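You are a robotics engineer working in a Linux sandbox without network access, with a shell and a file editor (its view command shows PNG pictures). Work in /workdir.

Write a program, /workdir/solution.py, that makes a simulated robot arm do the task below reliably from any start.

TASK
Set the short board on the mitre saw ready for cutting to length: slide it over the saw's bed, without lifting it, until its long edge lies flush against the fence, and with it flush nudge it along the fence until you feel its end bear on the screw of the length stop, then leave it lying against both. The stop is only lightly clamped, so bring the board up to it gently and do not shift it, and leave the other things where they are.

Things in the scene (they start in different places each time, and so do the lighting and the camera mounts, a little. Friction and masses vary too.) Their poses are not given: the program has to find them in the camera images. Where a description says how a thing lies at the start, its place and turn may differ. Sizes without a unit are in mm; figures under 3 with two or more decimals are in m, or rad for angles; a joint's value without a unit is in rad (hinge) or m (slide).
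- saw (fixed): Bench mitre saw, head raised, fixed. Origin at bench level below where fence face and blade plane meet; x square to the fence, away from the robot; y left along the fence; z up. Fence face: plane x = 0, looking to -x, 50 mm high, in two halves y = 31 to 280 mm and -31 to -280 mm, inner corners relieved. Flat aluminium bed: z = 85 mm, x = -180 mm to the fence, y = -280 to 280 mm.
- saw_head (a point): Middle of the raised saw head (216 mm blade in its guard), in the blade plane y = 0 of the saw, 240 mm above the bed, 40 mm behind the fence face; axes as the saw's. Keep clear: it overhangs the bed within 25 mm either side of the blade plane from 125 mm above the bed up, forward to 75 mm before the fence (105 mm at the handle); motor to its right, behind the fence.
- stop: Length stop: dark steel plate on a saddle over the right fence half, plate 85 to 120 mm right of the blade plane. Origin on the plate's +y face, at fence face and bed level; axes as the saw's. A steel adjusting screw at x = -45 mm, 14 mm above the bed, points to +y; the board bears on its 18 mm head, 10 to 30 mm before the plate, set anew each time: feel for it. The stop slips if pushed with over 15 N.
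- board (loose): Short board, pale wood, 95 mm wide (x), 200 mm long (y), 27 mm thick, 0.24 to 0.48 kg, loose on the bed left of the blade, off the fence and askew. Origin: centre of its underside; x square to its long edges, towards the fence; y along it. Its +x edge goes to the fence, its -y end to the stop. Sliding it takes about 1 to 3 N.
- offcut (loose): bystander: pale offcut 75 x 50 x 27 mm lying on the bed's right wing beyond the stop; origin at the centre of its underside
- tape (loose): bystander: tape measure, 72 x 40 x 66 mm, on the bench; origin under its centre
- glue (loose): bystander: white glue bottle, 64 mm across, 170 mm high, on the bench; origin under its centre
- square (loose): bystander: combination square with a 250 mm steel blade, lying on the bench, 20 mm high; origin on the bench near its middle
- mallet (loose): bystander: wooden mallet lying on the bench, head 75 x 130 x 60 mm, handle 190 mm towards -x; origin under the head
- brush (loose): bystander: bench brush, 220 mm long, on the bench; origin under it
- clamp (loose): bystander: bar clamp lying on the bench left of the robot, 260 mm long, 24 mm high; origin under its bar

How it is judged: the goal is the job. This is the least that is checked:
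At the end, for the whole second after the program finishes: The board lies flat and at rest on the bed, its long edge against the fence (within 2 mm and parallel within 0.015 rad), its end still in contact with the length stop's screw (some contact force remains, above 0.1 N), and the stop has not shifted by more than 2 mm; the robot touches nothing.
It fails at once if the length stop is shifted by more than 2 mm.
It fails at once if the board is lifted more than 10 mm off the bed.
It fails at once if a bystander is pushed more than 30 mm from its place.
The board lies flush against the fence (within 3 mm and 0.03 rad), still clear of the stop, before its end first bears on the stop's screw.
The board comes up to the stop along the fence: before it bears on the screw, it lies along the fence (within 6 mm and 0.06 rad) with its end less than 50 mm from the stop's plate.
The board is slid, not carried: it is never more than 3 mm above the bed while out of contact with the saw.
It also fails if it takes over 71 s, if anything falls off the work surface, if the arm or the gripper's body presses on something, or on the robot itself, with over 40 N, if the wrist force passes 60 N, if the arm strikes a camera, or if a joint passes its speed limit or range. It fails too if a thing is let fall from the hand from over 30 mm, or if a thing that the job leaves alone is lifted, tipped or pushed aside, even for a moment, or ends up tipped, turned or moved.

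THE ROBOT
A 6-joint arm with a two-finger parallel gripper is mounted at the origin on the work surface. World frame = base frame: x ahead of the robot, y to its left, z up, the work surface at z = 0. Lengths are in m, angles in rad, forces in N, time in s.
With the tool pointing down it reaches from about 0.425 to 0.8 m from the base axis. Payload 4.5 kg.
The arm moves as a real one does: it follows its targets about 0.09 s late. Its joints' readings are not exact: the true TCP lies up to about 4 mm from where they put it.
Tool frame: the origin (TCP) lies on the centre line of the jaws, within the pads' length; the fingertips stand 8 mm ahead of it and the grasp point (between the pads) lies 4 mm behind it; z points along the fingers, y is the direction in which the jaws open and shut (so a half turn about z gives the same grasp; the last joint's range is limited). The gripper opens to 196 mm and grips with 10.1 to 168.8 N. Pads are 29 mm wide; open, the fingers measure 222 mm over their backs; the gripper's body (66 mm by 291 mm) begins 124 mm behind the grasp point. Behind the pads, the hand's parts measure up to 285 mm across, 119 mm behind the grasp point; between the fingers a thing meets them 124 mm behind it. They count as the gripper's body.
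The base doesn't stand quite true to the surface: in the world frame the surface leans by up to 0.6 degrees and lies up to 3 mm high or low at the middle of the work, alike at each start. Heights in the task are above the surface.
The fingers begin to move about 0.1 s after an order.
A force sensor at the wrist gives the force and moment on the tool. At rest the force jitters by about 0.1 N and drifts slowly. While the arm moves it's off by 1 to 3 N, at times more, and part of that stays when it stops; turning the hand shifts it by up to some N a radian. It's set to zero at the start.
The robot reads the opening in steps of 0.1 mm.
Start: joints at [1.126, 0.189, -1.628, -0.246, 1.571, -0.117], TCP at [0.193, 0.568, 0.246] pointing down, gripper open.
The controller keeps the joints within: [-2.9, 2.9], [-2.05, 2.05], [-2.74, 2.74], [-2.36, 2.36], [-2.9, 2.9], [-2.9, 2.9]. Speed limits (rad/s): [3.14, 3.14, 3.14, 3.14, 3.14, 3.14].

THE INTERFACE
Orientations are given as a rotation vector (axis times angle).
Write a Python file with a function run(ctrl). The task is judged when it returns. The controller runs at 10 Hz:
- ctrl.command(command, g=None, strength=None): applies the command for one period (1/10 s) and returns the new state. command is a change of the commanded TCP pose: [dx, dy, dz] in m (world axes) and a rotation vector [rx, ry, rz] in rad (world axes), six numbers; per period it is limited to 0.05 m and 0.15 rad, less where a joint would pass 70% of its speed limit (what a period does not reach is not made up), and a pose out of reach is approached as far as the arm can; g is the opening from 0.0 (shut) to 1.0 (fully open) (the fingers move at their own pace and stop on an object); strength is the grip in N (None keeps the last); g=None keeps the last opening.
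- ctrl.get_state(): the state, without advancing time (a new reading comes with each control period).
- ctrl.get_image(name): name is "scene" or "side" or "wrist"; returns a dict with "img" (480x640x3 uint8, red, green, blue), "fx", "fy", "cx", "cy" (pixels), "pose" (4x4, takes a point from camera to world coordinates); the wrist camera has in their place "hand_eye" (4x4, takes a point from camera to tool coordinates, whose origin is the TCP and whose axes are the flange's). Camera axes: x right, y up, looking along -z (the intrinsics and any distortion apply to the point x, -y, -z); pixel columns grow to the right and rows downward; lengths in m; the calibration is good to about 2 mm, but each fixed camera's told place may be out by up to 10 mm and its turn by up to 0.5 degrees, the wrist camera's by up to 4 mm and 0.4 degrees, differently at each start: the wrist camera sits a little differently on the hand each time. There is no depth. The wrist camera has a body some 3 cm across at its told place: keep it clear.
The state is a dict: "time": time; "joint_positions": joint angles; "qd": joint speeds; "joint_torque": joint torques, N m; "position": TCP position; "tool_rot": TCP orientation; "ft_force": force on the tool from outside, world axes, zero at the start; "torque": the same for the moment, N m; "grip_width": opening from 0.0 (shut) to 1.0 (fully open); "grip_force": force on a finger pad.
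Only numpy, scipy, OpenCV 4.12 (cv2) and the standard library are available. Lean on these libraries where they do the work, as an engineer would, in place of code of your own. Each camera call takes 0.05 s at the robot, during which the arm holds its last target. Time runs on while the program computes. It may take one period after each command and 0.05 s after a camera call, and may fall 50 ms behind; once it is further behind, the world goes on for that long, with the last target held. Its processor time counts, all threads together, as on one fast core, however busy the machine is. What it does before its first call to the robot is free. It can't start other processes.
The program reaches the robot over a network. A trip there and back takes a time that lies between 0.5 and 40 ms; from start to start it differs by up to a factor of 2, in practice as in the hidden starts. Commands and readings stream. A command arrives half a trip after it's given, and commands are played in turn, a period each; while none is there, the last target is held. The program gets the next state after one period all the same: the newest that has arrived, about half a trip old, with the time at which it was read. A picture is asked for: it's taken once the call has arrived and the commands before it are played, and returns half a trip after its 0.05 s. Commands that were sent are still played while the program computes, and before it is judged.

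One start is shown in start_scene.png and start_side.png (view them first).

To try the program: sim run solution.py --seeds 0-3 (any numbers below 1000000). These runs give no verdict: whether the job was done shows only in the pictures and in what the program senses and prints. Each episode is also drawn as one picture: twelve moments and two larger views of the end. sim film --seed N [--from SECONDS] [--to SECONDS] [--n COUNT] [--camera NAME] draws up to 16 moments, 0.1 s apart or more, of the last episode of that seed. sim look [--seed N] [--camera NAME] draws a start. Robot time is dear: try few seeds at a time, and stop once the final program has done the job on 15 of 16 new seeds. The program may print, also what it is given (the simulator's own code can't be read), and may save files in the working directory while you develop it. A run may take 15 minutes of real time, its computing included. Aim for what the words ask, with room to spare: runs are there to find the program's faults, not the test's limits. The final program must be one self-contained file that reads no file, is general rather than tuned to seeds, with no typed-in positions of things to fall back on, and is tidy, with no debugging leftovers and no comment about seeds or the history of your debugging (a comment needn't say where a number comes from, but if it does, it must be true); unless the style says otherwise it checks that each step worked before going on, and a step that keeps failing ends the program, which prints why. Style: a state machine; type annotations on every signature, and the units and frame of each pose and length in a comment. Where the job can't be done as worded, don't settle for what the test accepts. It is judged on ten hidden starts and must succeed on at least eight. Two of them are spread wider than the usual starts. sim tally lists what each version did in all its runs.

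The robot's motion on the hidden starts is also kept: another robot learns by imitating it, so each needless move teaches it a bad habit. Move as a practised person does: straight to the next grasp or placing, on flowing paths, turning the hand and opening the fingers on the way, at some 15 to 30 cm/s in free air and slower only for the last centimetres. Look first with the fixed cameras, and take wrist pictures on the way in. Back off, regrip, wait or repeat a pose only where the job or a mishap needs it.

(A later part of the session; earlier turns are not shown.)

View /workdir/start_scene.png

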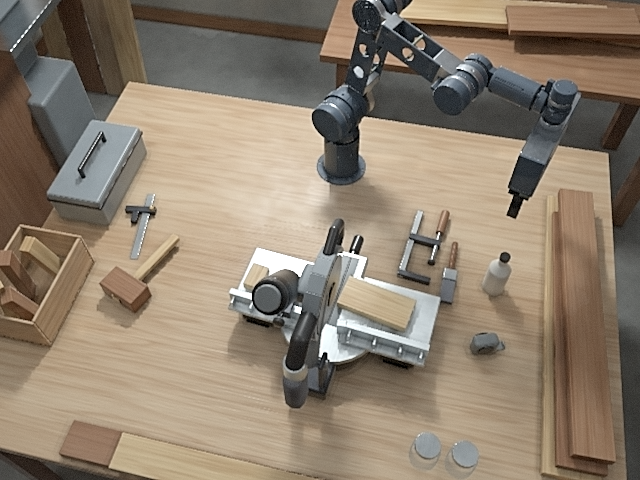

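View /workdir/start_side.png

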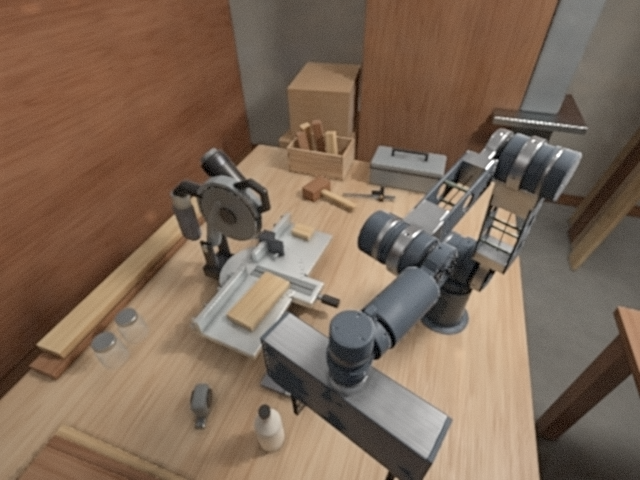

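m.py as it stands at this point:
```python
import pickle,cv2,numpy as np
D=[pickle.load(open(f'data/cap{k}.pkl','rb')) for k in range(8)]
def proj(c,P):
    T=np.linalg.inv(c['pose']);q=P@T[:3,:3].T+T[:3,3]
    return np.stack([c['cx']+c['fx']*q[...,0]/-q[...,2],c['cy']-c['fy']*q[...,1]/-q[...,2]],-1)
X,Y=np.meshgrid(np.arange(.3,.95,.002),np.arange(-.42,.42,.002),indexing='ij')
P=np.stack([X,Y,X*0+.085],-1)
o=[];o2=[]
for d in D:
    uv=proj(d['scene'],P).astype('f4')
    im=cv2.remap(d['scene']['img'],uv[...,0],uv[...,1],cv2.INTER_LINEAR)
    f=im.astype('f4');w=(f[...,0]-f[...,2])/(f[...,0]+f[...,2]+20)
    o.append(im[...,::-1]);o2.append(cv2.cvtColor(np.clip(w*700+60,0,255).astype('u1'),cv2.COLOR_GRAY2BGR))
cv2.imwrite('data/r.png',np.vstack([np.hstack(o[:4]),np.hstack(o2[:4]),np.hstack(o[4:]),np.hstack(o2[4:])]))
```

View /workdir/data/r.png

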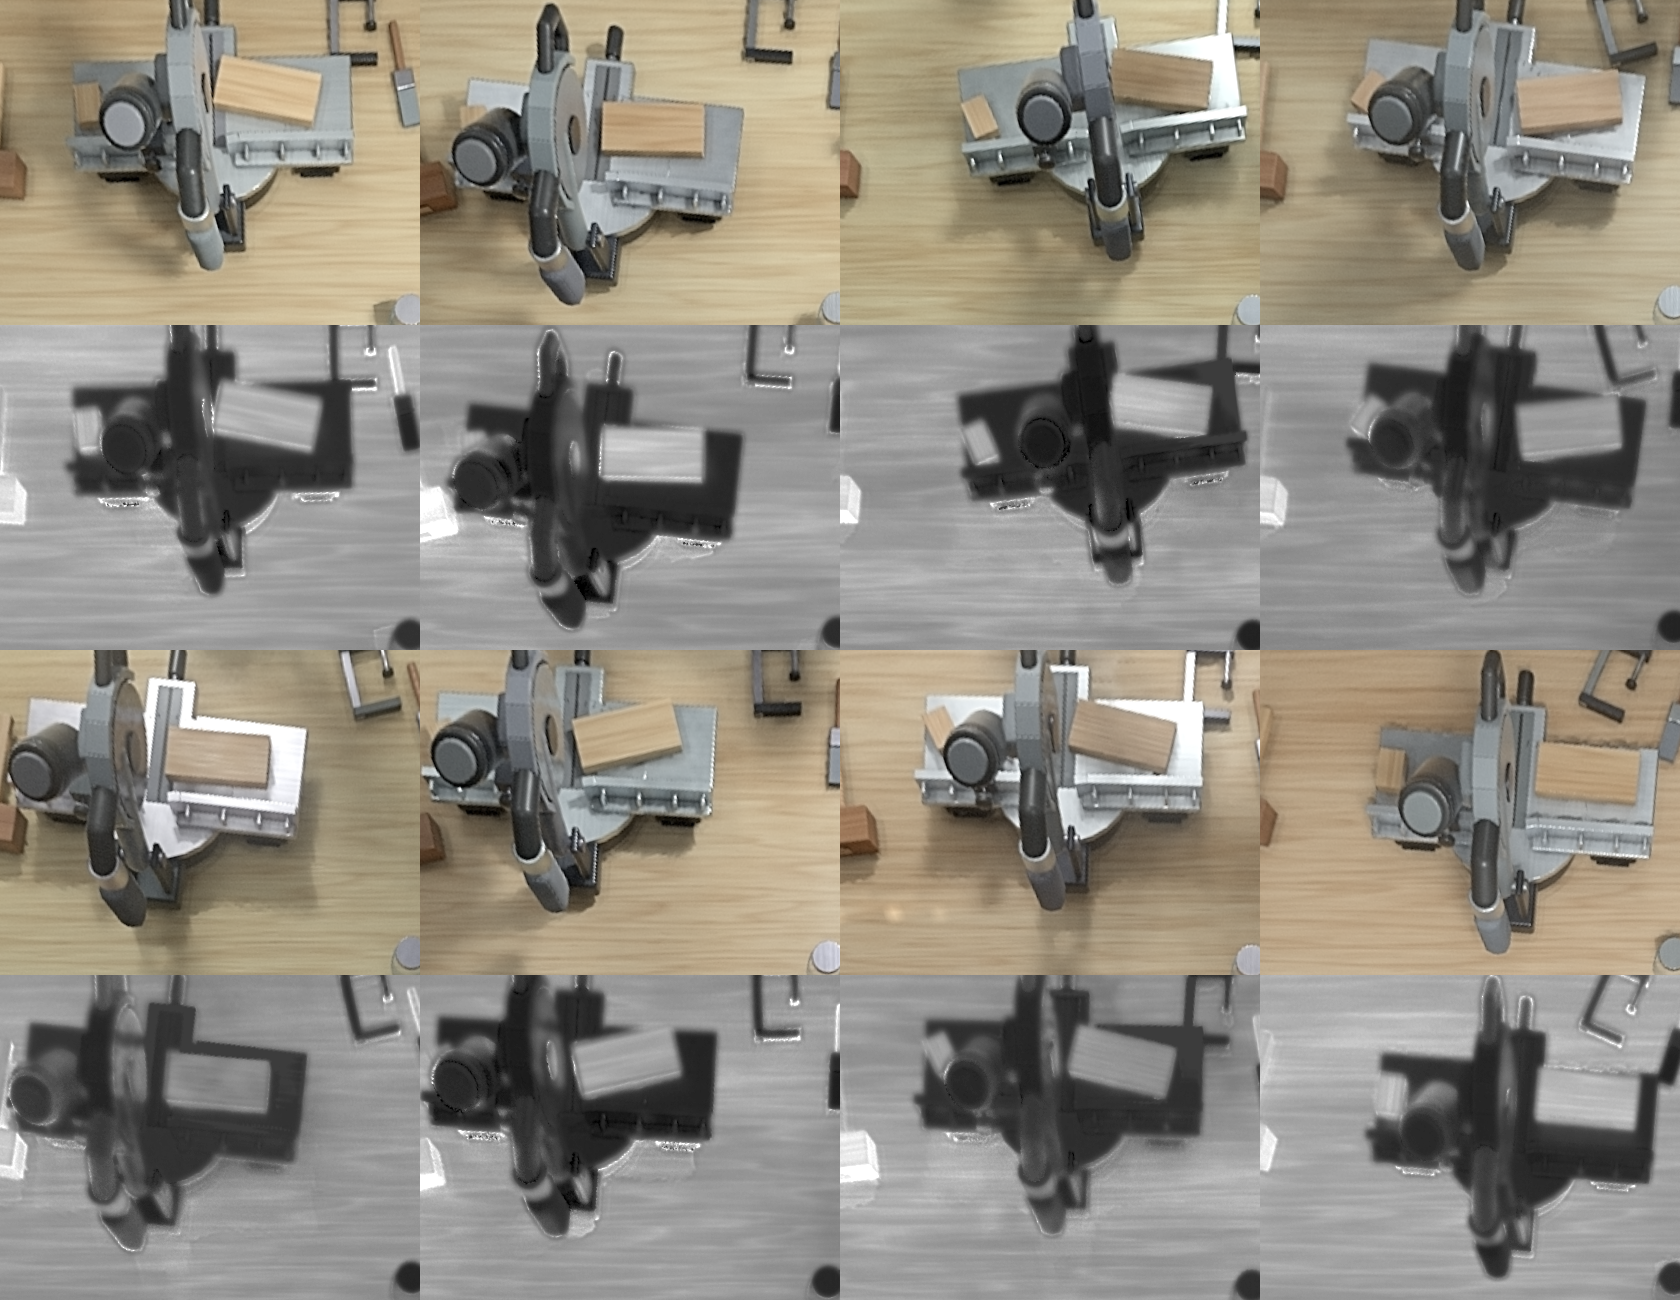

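```bash
cd /workdir; cat > vis.py <<'E'
import cv2, numpy as np
from scipy.optimize import least_squares
from scipy.ndimage import map_coordinates
BED_Z=.085
class View:
    def __init__(s,c,pose=None):
        s.img=c['img'];s.k=(c['fx'],c['fy'],c['cx'],c['cy']);s.pose=c['pose'] if pose is None else pose
        f=cv2.GaussianBlur(s.img.astype('f4'),(0,0),.7)
        s.wood=(f[...,0]-f[...,2])/(f[...,0]+f[...,2]+20)
        s.grey=f.mean(2)
    def project(s,P):
        q=(P-s.pose[:3,3])@s.pose[:3,:3];fx,fy,cx,cy=s.k
        return np.stack([cx-fx*q[...,0]/q[...,2],cy+fy*q[...,1]/q[...,2]],-1)
    def sample(s,ch,P):
        uv=s.project(P)
        return map_coordinates(ch,[uv[...,1],uv[...,0]],order=1,mode='nearest')
def place(p,P):
    c,s=np.cos(p[2]),np.sin(p[2])
    return np.stack([p[0]+c*P[...,0]-s*P[...,1],p[1]+s*P[...,0]+c*P[...,1],P[...,2]],-1)
def edges(segs,step):
    P=[];N=[]
    for a,b,n,z in segs:
        k=max(2,int(np.hypot(a[0]-b[0],a[1]-b[1])/step))
        P.append(np.c_[np.linspace(a,b,k),np.full(k,z)]);N.append(np.tile([*n,0.],(k,1)))
    return np.vstack(P),np.vstack(N)
SAW=[((-.18,.06),(-.18,.27),(-1,0),BED_Z),((-.18,-.06),(-.18,-.27),(-1,0),BED_Z),
     ((-.17,.28),(-.02,.28),(0,1),BED_Z),((-.17,-.28),(-.04,-.28),(0,-1),BED_Z),
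     ]
def coarse(v,P,N,frame,xr,yr,yaws,cell,off,reach):
    xs=np.arange(xr[0]-reach,xr[1]+reach,cell);ys=np.arange(yr[0]-reach,yr[1]+reach,cell)
    X,Y=np.meshgrid(xs,ys,indexing='ij')
    top=v.sample(v.wood,place(frame,np.stack([X,Y,X*0+P[0,2]],-1))).astype('f4')
    top=np.clip(top,0,np.median(top))
    r=int(round(reach/cell));best=(-1e9,)
    for a in yaws:
        t=np.zeros((2*r+1,2*r+1),'f4')
        for sg in (1,-1):
            q=np.rint(place((0,0,a),P+sg*off*N)[:,:2]/cell).astype(int)+r
            np.add.at(t,(q[:,0],q[:,1]),sg)
        m=cv2.matchTemplate(top,t,cv2.TM_CCORR);_,mx,_,(j,i)=cv2.minMaxLoc(m)
        if mx>best[0]: best=(mx,xs[i+r],ys[j+r],a)
    return np.array(best[1:]),best[0]/len(P)
def refine(v,P,N,p,spans):
    for span in spans:
        s=np.linspace(-span,span,25)
        W=place(p,P);n=place((0,0,p[2]),N)
        pr=v.sample(v.wood,W[:,None]+s[None,:,None]*n[:,None])
        g=np.gradient(pr,axis=1);gm=g.max(1,keepdims=True)
        w=np.clip(g-.5*gm,0,None);d=(w*s).sum(1)/(w.sum(1)+1e-9)
        ok=(pr[:,-3:].mean(1)-pr[:,:3].mean(1))>.06
        H=(W+d[:,None]*n)[ok]
        r=least_squares(lambda q:((place(q,P[ok])-H)*n[ok]).sum(1),p,loss='cauchy',f_scale=.001,x_scale=[1,1,5])
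        p=r.x
    return p,(abs(r.fun)<.002).sum()/len(P)
E
cat > m.py <<'E'
import pickle,time
from vis import *
D=[pickle.load(open(f'data/cap{k}.pkl','rb')) for k in range(8)]
P,N=edges(SAW,.006);acc=[];S=[]
for d in D:
    t=time.time();v=View(d['scene'])
    p,sc=coarse(v,P,N,(0,0,0),(.4,.95),(-.4,.4),np.arange(-.6,.61,.03),.006,.008,.36)
    q,f=refine(v,P,N,p,(.012,.008))
    print(p.round(3),sc,q.round(4),f,time.time()-t);S.append(q)
    X,Y=np.meshgrid(np.arange(-.35,.2,.001),np.arange(-.35,.35,.001),indexing='ij')
    W=place(q,np.stack([X,Y,X*0+.085],-1))
    acc.append(np.stack([v.sample(v.img[...,c].astype('f4'),W) for c in (2,1,0)],-1))
pickle.dump(S,open('data/S.pkl','wb'))
m=cv2.resize(np.mean(acc,0),None,fx=2,fy=2).astype('u1')
for x in range(-350,200,50): cv2.line(m,(0,(x+350)*2),(1400,(x+350)*2),(0,0,255) if x==0 else (255,0,0),1)
for x in range(-350,350,50): cv2.line(m,((x+350)*2,0),((x+350)*2,1400),(0,0,255) if x==0 else (255,0,0),1)
cv2.imwrite('data/r.png',m)
E
python3 m.py
```

View /workdir/data/r.png

```text
[0.598 0.008 0.03 ] 0.08221392795957368 [0.5975 0.0032 0.0283] 0.5948275862068966 0.09270405769348145
[ 0.664 -0.07  -0.12 ] 0.06384756647307298 [ 0.6647 -0.0729 -0.1134] 0.49137931034482757 0.08285832405090332
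[0.58 0.11 0.12] 0.08579861706700818 [0.5804 0.1097 0.1373] 0.6724137931034483 0.08139538764953613
[ 0.592  0.056 -0.12 ] 0.06948352682179418 [ 0.5896  0.0513 -0.1325] 0.7068965517241379 0.07821154594421387
[ 0.604 -0.1   -0.12 ] 0.08283820645562534 [ 0.6028 -0.1026 -0.1098] 0.7844827586206896 0.0800783634185791
[ 0.574 -0.118 -0.06 ] 0.08248260925556052 [ 0.5773 -0.1155 -0.0556] 0.6637931034482759 0.08030819892883301
[ 0.574  0.026 -0.03 ] 0.07103656078207082 [ 0.5741  0.024  -0.025 ] 0.6982758620689655 0.08440351486206055
[ 0.658  0.086 -0.09 ] 0.07047293926107473 [ 0.6544  0.0829 -0.0758] 0.5086206896551724 0.08134055137634277
```

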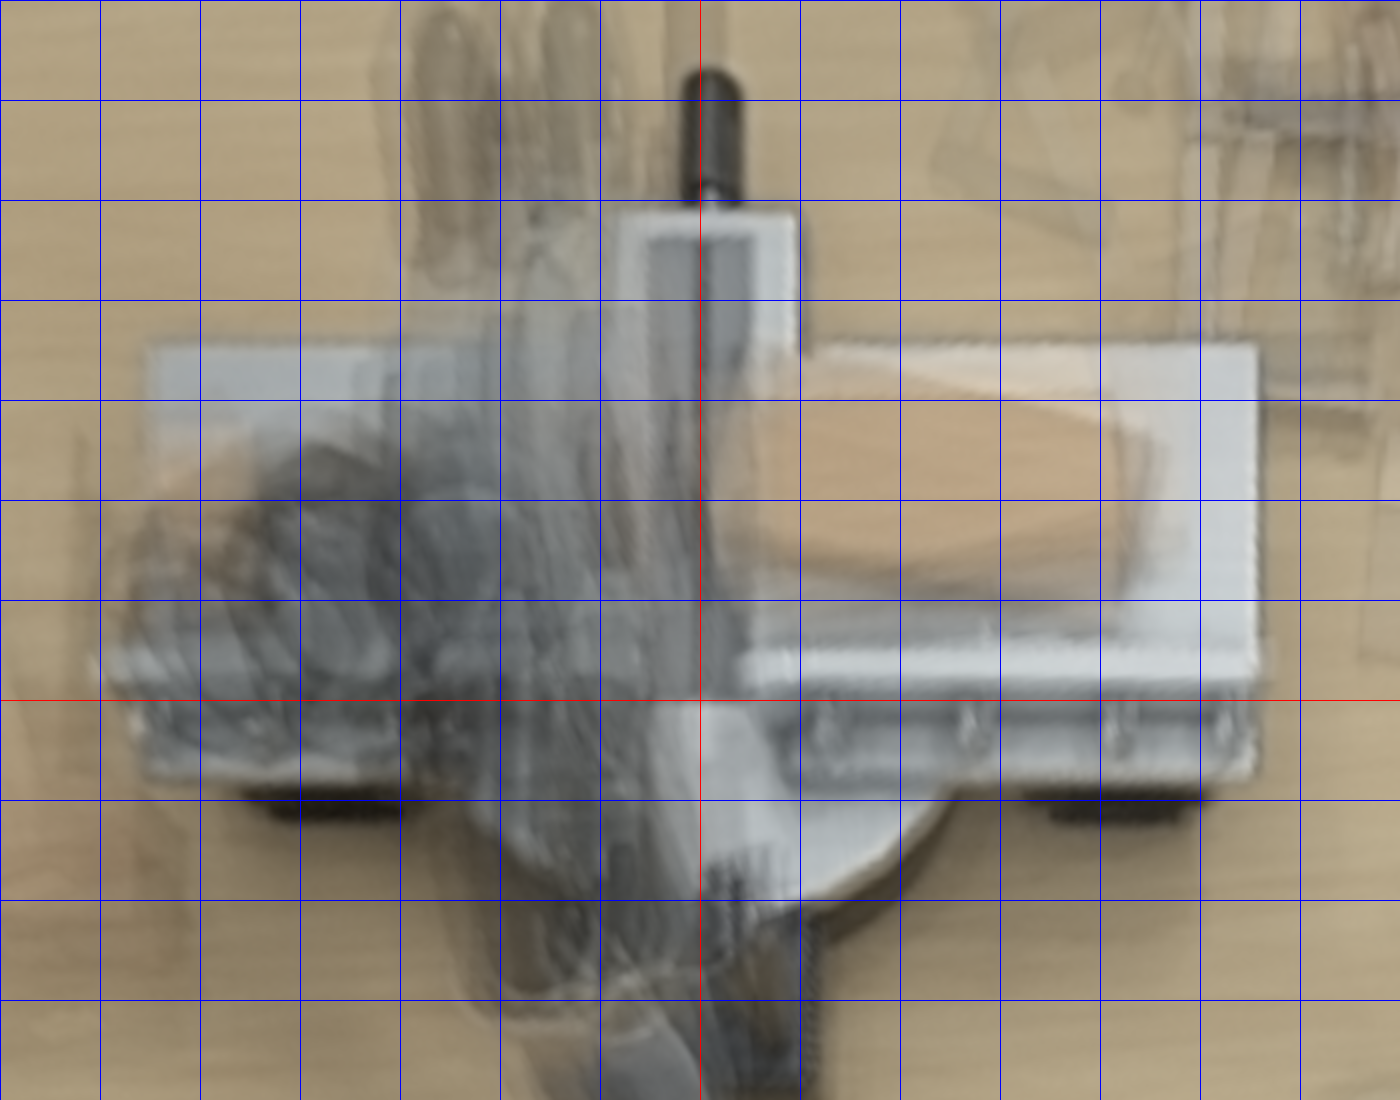

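```bash
cd /workdir; cat >> vis.py <<'E'
SAW+=[((.04,.14),(.04,.27),(1,0),BED_Z),((.04,-.14),(.04,-.27),(1,0),BED_Z),((-.24,.047),(-.19,.047),(0,1),BED_Z)]
def board_edges(v,p,step=.005):
    segs=[]
    for n,a,b in (((1,0),(.0475,-.095),(.0475,.095)),((-1,0),(-.0475,-.095),(-.0475,.095)),((0,1),(-.043,.1),(.043,.1)),((0,-1),(-.043,-.1),(.043,-.1))):
        faces=(v.pose[:2,3]-place(p,np.array([*a,0.]))[:2])@place((0,0,p[2]),np.array([*n,0.]))[:2]>0
        segs.append((a,b,(-n[0],-n[1]),BED_Z+(0 if faces else .027)))
    return edges(segs,step)
def compose(a,b): return np.array([*place(a,np.array([b[0],b[1],0.]))[:2],a[2]+b[2]])
def relative(a,b): return np.array([*place((0,0,-a[2]),np.array([b[0]-a[0],b[1]-a[1],0.]))[:2],b[2]-a[2]])
def find(v):
    P,N=edges(SAW,.006)
    p,sc=coarse(v,P,N,(0,0,0),(.4,.95),(-.4,.4),np.arange(-.6,.61,.03),.006,.008,.36)
    s,f=refine(v,P,N,p,(.012,.008))
    P,N=board_edges(v,compose(s,(-.1,.14,0)));P[:,2]=BED_Z+.0135
    b,sc=coarse(v,P,N,s,(-.17,-.04),(.06,.24),np.arange(-.7,.71,.04),.004,.010,.13)
    b=compose(s,b)
    b,g=refine(v,*board_edges(v,b),b,(.014,.008))
    return s,b,f,g
def draw(v,s,b,sc=2):
    im=cv2.resize(v.img[...,::-1],None,fx=sc,fy=sc,interpolation=cv2.INTER_CUBIC)
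    F=edges([((0,.031),(0,.28),(1,0),BED_Z),((0,.031),(0,.28),(1,0),BED_Z+.05)],.006)[0]
    for p,P,c in ((s,edges(SAW,.006)[0],(0,0,255)),(s,F,(0,200,0)),(b,board_edges(v,b)[0],(255,0,0))):
        for u in v.project(place(p,P)): cv2.circle(im,tuple(int(x) for x in (u+.5)*sc),1,c,-1)
    return im
E
cat > m.py <<'E'
import pickle,time
from vis import *
D=[pickle.load(open(f'data/cap{k}.pkl','rb')) for k in range(8)]
o=[];o2=[];o3=[]
for d in D:
    t=time.time();v=View(d['scene'])
    s,b,f,g=find(v);print(s.round(3),relative(s,b).round(3),f,g,time.time()-t)
    o.append(draw(v,s,b)[400:800,440:920])
    v=View(d['side']);o2.append(draw(v,s,b,3)[570:970,550:1030])
cv2.imwrite('data/r.png',np.vstack([np.hstack(o[:4]),np.hstack(o[4:]),np.hstack(o2[:4]),np.hstack(o2[4:])]))
E
python3 m.py
```

View /workdir/data/r.png

```text
[0.598 0.007 0.028] [-0.105  0.112 -0.221] 0.5602409638554217 0.6909090909090909 0.11558675765991211
[ 0.665 -0.073 -0.114] [-0.113  0.105  0.087] 0.5120481927710844 0.5636363636363636 0.11291241645812988
[0.58  0.114 0.137] [-0.091  0.118 -0.271] 0.5783132530120482 0.5727272727272728 0.11077427864074707
[ 0.59   0.051 -0.133] [-0.095  0.136  0.235] 0.536144578313253 0.6363636363636364 0.10840487480163574
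[ 0.603 -0.103 -0.111] [-0.094  0.11   0.034] 0.6385542168674698 0.5181818181818182 0.10693693161010742
[ 0.578 -0.116 -0.057] [-0.104  0.1    0.284] 0.5120481927710844 0.5545454545454546 0.10932612419128418
[ 0.574  0.025 -0.026] [-0.093  0.116 -0.208] 0.6746987951807228 0.6181818181818182 0.10769176483154297
[ 0.657  0.082 -0.087] [-0.115  0.143 -0.008] 0.463855421686747 0.6636363636363637 0.10564780235290527
```

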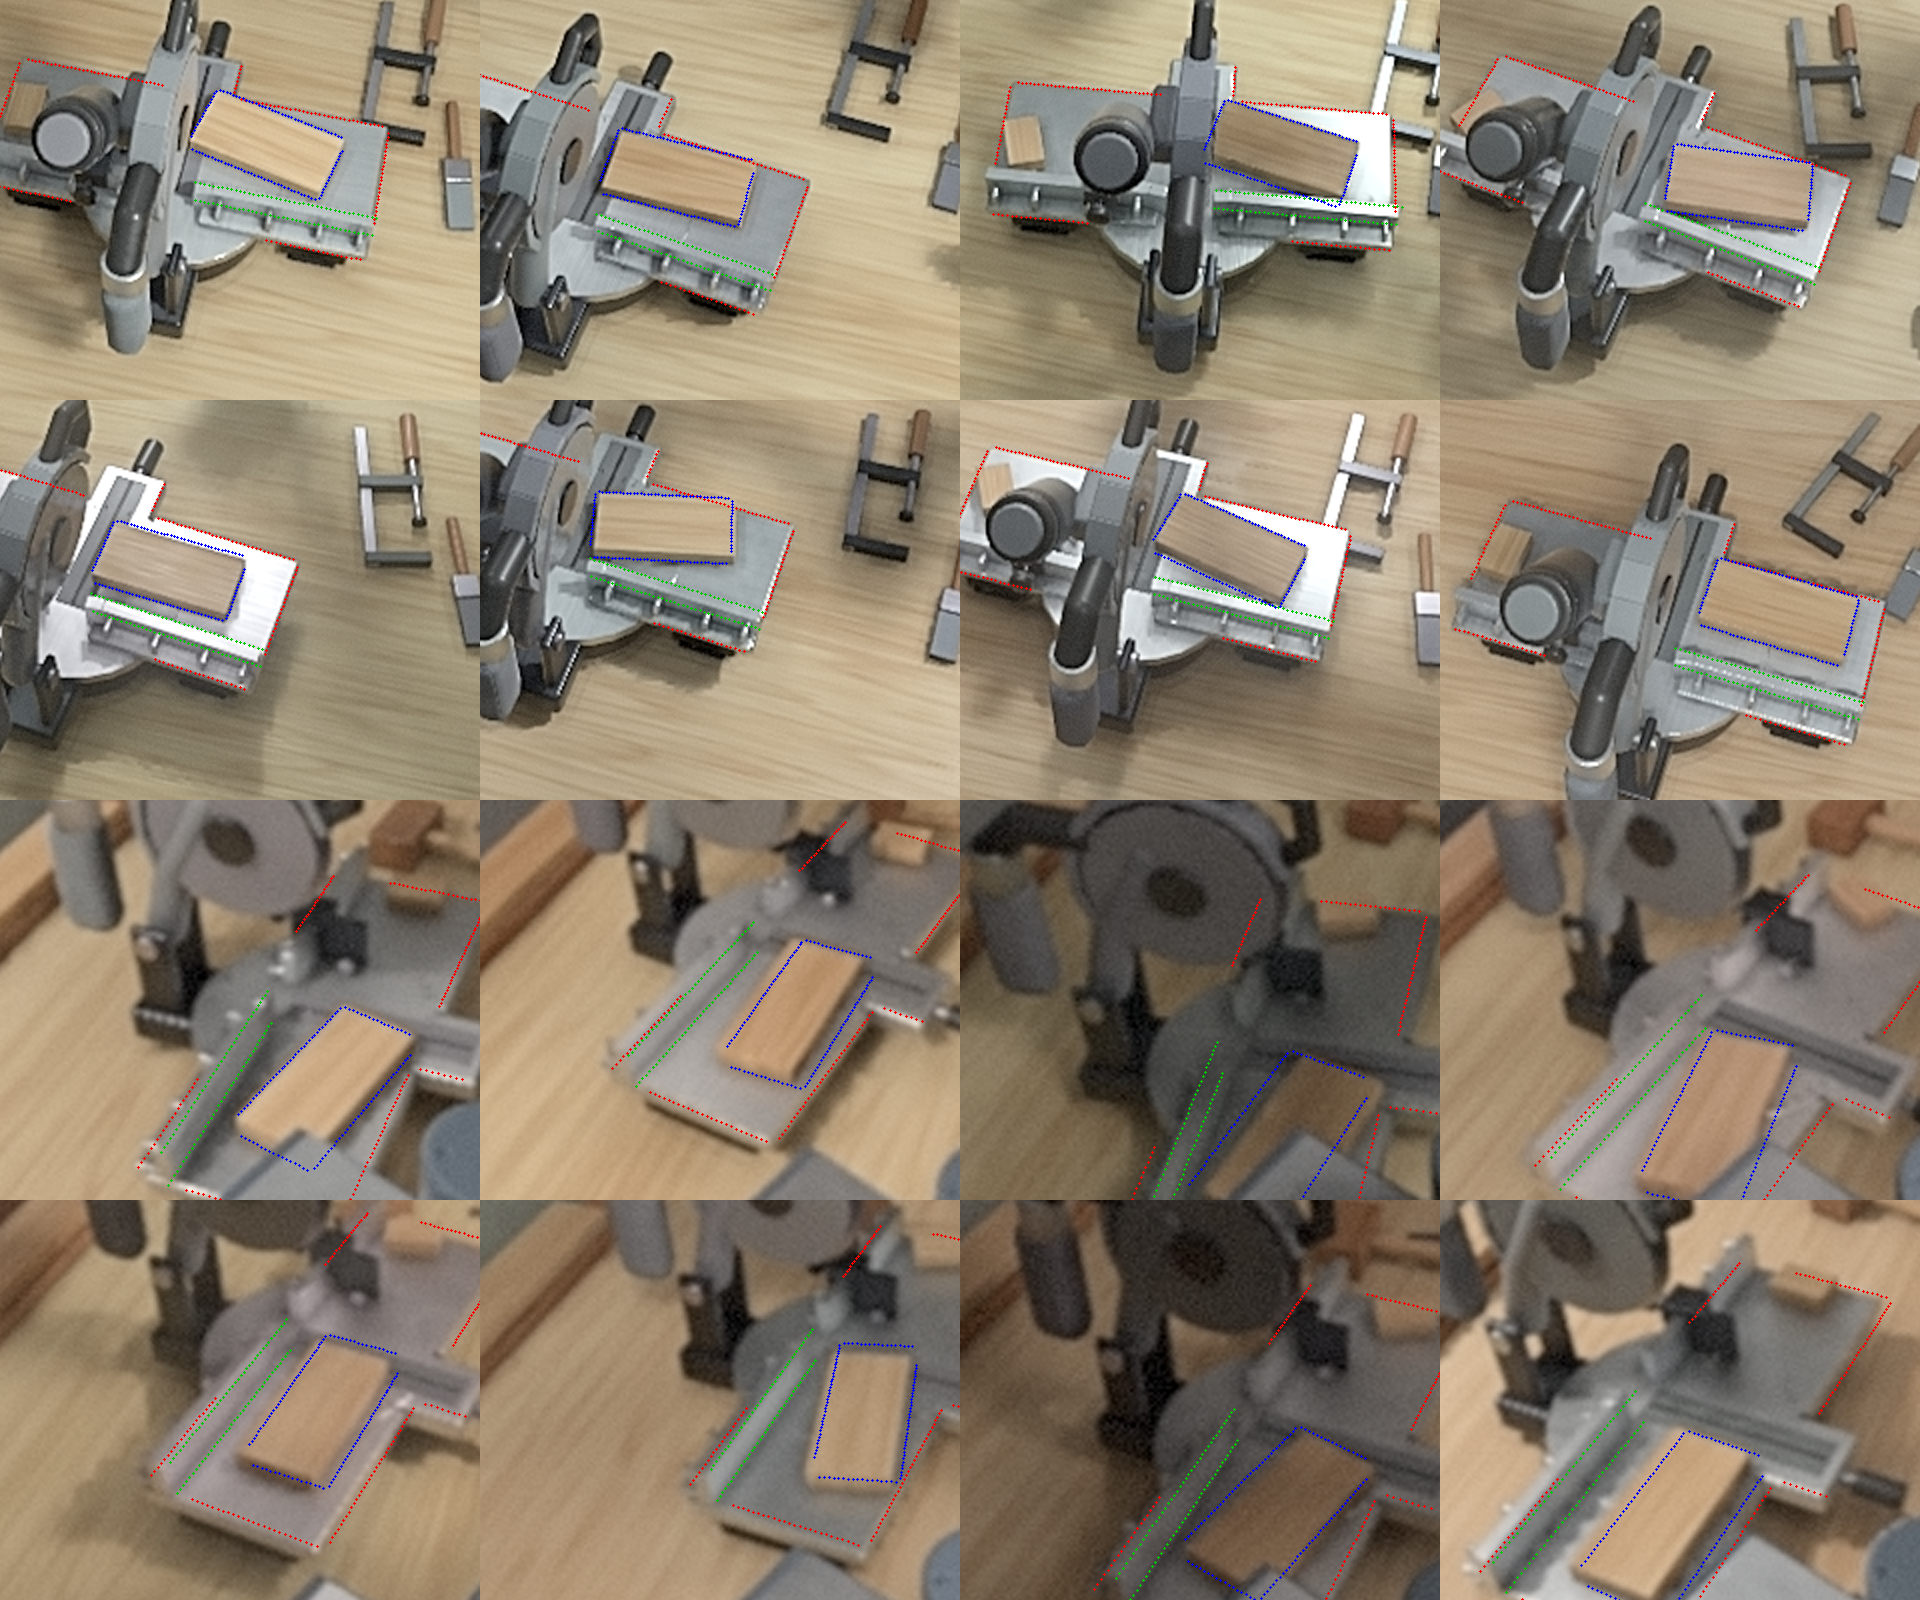

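```bash
cd /workdir; cat > e1.py <<'E'
import pickle,sys,os
exec(open('vis.py').read())
from scipy.spatial.transform import Rotation as R
def run(ctrl):
    log=[];ims=[]
    sc=ctrl.get_image('scene');v=View(sc);s,b,f,g=find(v);rb=relative(s,b);print(s,rb)
    st=ctrl.get_state();cur=[np.array(st['position']),R.from_rotvec(st['tool_rot'])]
    Rt=R.from_euler('z',s[2])*R.from_matrix([[0,1,0],[1,0,0],[0,0,-1]])
    def go(p,vel,wait=0):
        p=place(s,np.array(p));p0,r0=cur;n=int(np.linalg.norm(p-p0)/vel*15)+1;dr=(Rt*r0.inv()).as_rotvec();u0=0
        for i in range(1,n+1):
            t=i/n;u=t*t*(3-2*t)
            log.append(ctrl.command(np.r_[(p-p0)*(u-u0),dr*(u-u0)],g=0.));u0=u
        cur[:]=p,Rt
        for i in range(wait): log.append(ctrl.command(np.zeros(6)))
        print(p.round(4),log[-1]['position'].round(4),log[-1]['joint_positions'].round(2),log[-1]['ft_force'].round(1))
    def pic(): ims.append((ctrl.get_image('wrist'),ctrl.get_state()))
    go([-.17,.2,.26],.25,3);pic()
    go([-.19,rb[1],.22],.2,3);pic()
    go([-.21,rb[1],.16],.2,3);pic()
    go([-.22,rb[1],.11],.1,3);pic()
    go([-.21,rb[1],.16],.2,0)
    go([-.07,.25,.15],.2,3);pic()
    go([-.07,.21,.15],.04,0)
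    go([-.07,.19,.15],.005,5)
    pickle.dump((sc,s,b,log,ims),open(f'data/e1_{s[0]:.3f}.pkl','wb'))
E
sim run e1.py --seeds 4-5
```

```text
seed 4: ran (18.55 s, 0.07 s of it while the program computed)
  peaks (forces smoothed over 0.04 s; joint_speed as a share of its limit): {'wrist_N': 2.69, 'joint_speed': 0.24}
  printed:
    [ 0.60290024 -0.10250183 -0.11054483] [-0.09411247  0.11016571  0.03418633]
    [0.456 0.115 0.26 ] [0.456  0.1152 0.2604] [ 0.1  -0.17 -1.95 -0.2   1.57 -1.36] [ 1.1 -0.   0.2]
    [0.4262 0.028  0.22  ] [0.4264 0.0281 0.2205] [-0.1  -0.27 -2.15 -0.31  1.57 -1.56] [0.5 0.2 0. ]
    [0.4063 0.0302 0.16  ] [0.4065 0.03   0.1607] [-0.1  -0.25 -2.35 -0.53  1.57 -1.56] [0.5 0.2 0.1]
    [0.3964 0.0313 0.11  ] [0.3965 0.0314 0.1104] [-0.1  -0.16 -2.49 -0.76  1.57 -1.56] [ 0.8 -0.3  0.3]
    [0.4063 0.0302 0.16  ] [0.4047 0.0305 0.1504] [-0.1  -0.23 -2.37 -0.57  1.57 -1.56] [1.6 0.4 2.7]
    [0.5609 0.1537 0.15  ] [0.5609 0.1538 0.1503] [ 0.15  0.25 -1.89 -0.57  1.57 -1.31] [ 0.5 -0.4  0.1]
    [0.5565 0.1139 0.15  ] [0.5566 0.1146 0.1504] [ 0.08  0.21 -1.94 -0.58  1.57 -1.38] [ 0.  -0.1 -0.3]
    [0.5543 0.0941 0.15  ] [0.5543 0.0941 0.1504] [ 0.04  0.2  -1.95 -0.58  1.57 -1.42] [ 0.2  0.  -0. ]
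seed 5: ran (18.96 s, 0.07 s of it while the program computed)
  peaks (forces smoothed over 0.04 s; joint_speed as a share of its limit): {'wrist_N': 2.69, 'joint_speed': 0.25}
  printed:
    [ 0.57760872 -0.11556101 -0.0570776 ] [-0.10379365  0.10037996  0.28367591]
    [0.4193 0.0938 0.26  ] [0.4193 0.094  0.2604] [ 0.06 -0.29 -2.03 -0.17  1.57 -1.46] [-0.1 -0.2 -0.5]
    [ 0.3936 -0.0045  0.22  ] [ 0.3938 -0.0043  0.2205] [-0.19 -0.37 -2.21 -0.27  1.57 -1.7 ] [ 0.3 -0.3 -0.1]
    [ 0.3737 -0.0034  0.16  ] [ 0.3738 -0.0032  0.1607] [-0.2  -0.36 -2.42 -0.48  1.57 -1.71] [ 0.4 -0.7  0.1]
    [ 0.3637 -0.0028  0.11  ] [ 0.3638 -0.0027  0.1104] [-0.2  -0.27 -2.56 -0.72  1.57 -1.72] [ 0.2 -0.6  0.2]
    [ 0.3737 -0.0034  0.16  ] [ 0.372  -0.0037  0.1505] [-0.2  -0.35 -2.44 -0.52  1.57 -1.71] [ 0.4 -1.1  2.6]
    [0.522 0.138 0.15 ] [0.522  0.1381 0.1503] [ 0.13  0.14 -2.02 -0.6   1.57 -1.39] [ 0.3 -0.   0.6]
    [0.5197 0.0981 0.15  ] [0.5198 0.0988 0.1504] [ 0.05  0.12 -2.06 -0.6   1.57 -1.46] [-0.1 -0.3  0.6]
    [0.5186 0.0781 0.15  ] [0.5186 0.0783 0.1504] [ 0.02  0.11 -2.07 -0.6   1.57 -1.5 ] [-0.1 -0.3  0.2]
seed 4 drawn, picture: /workdir/pics/film_10_4.png
seed 5 drawn, picture: /workdir/pics/film_10_5.png
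2 run
```

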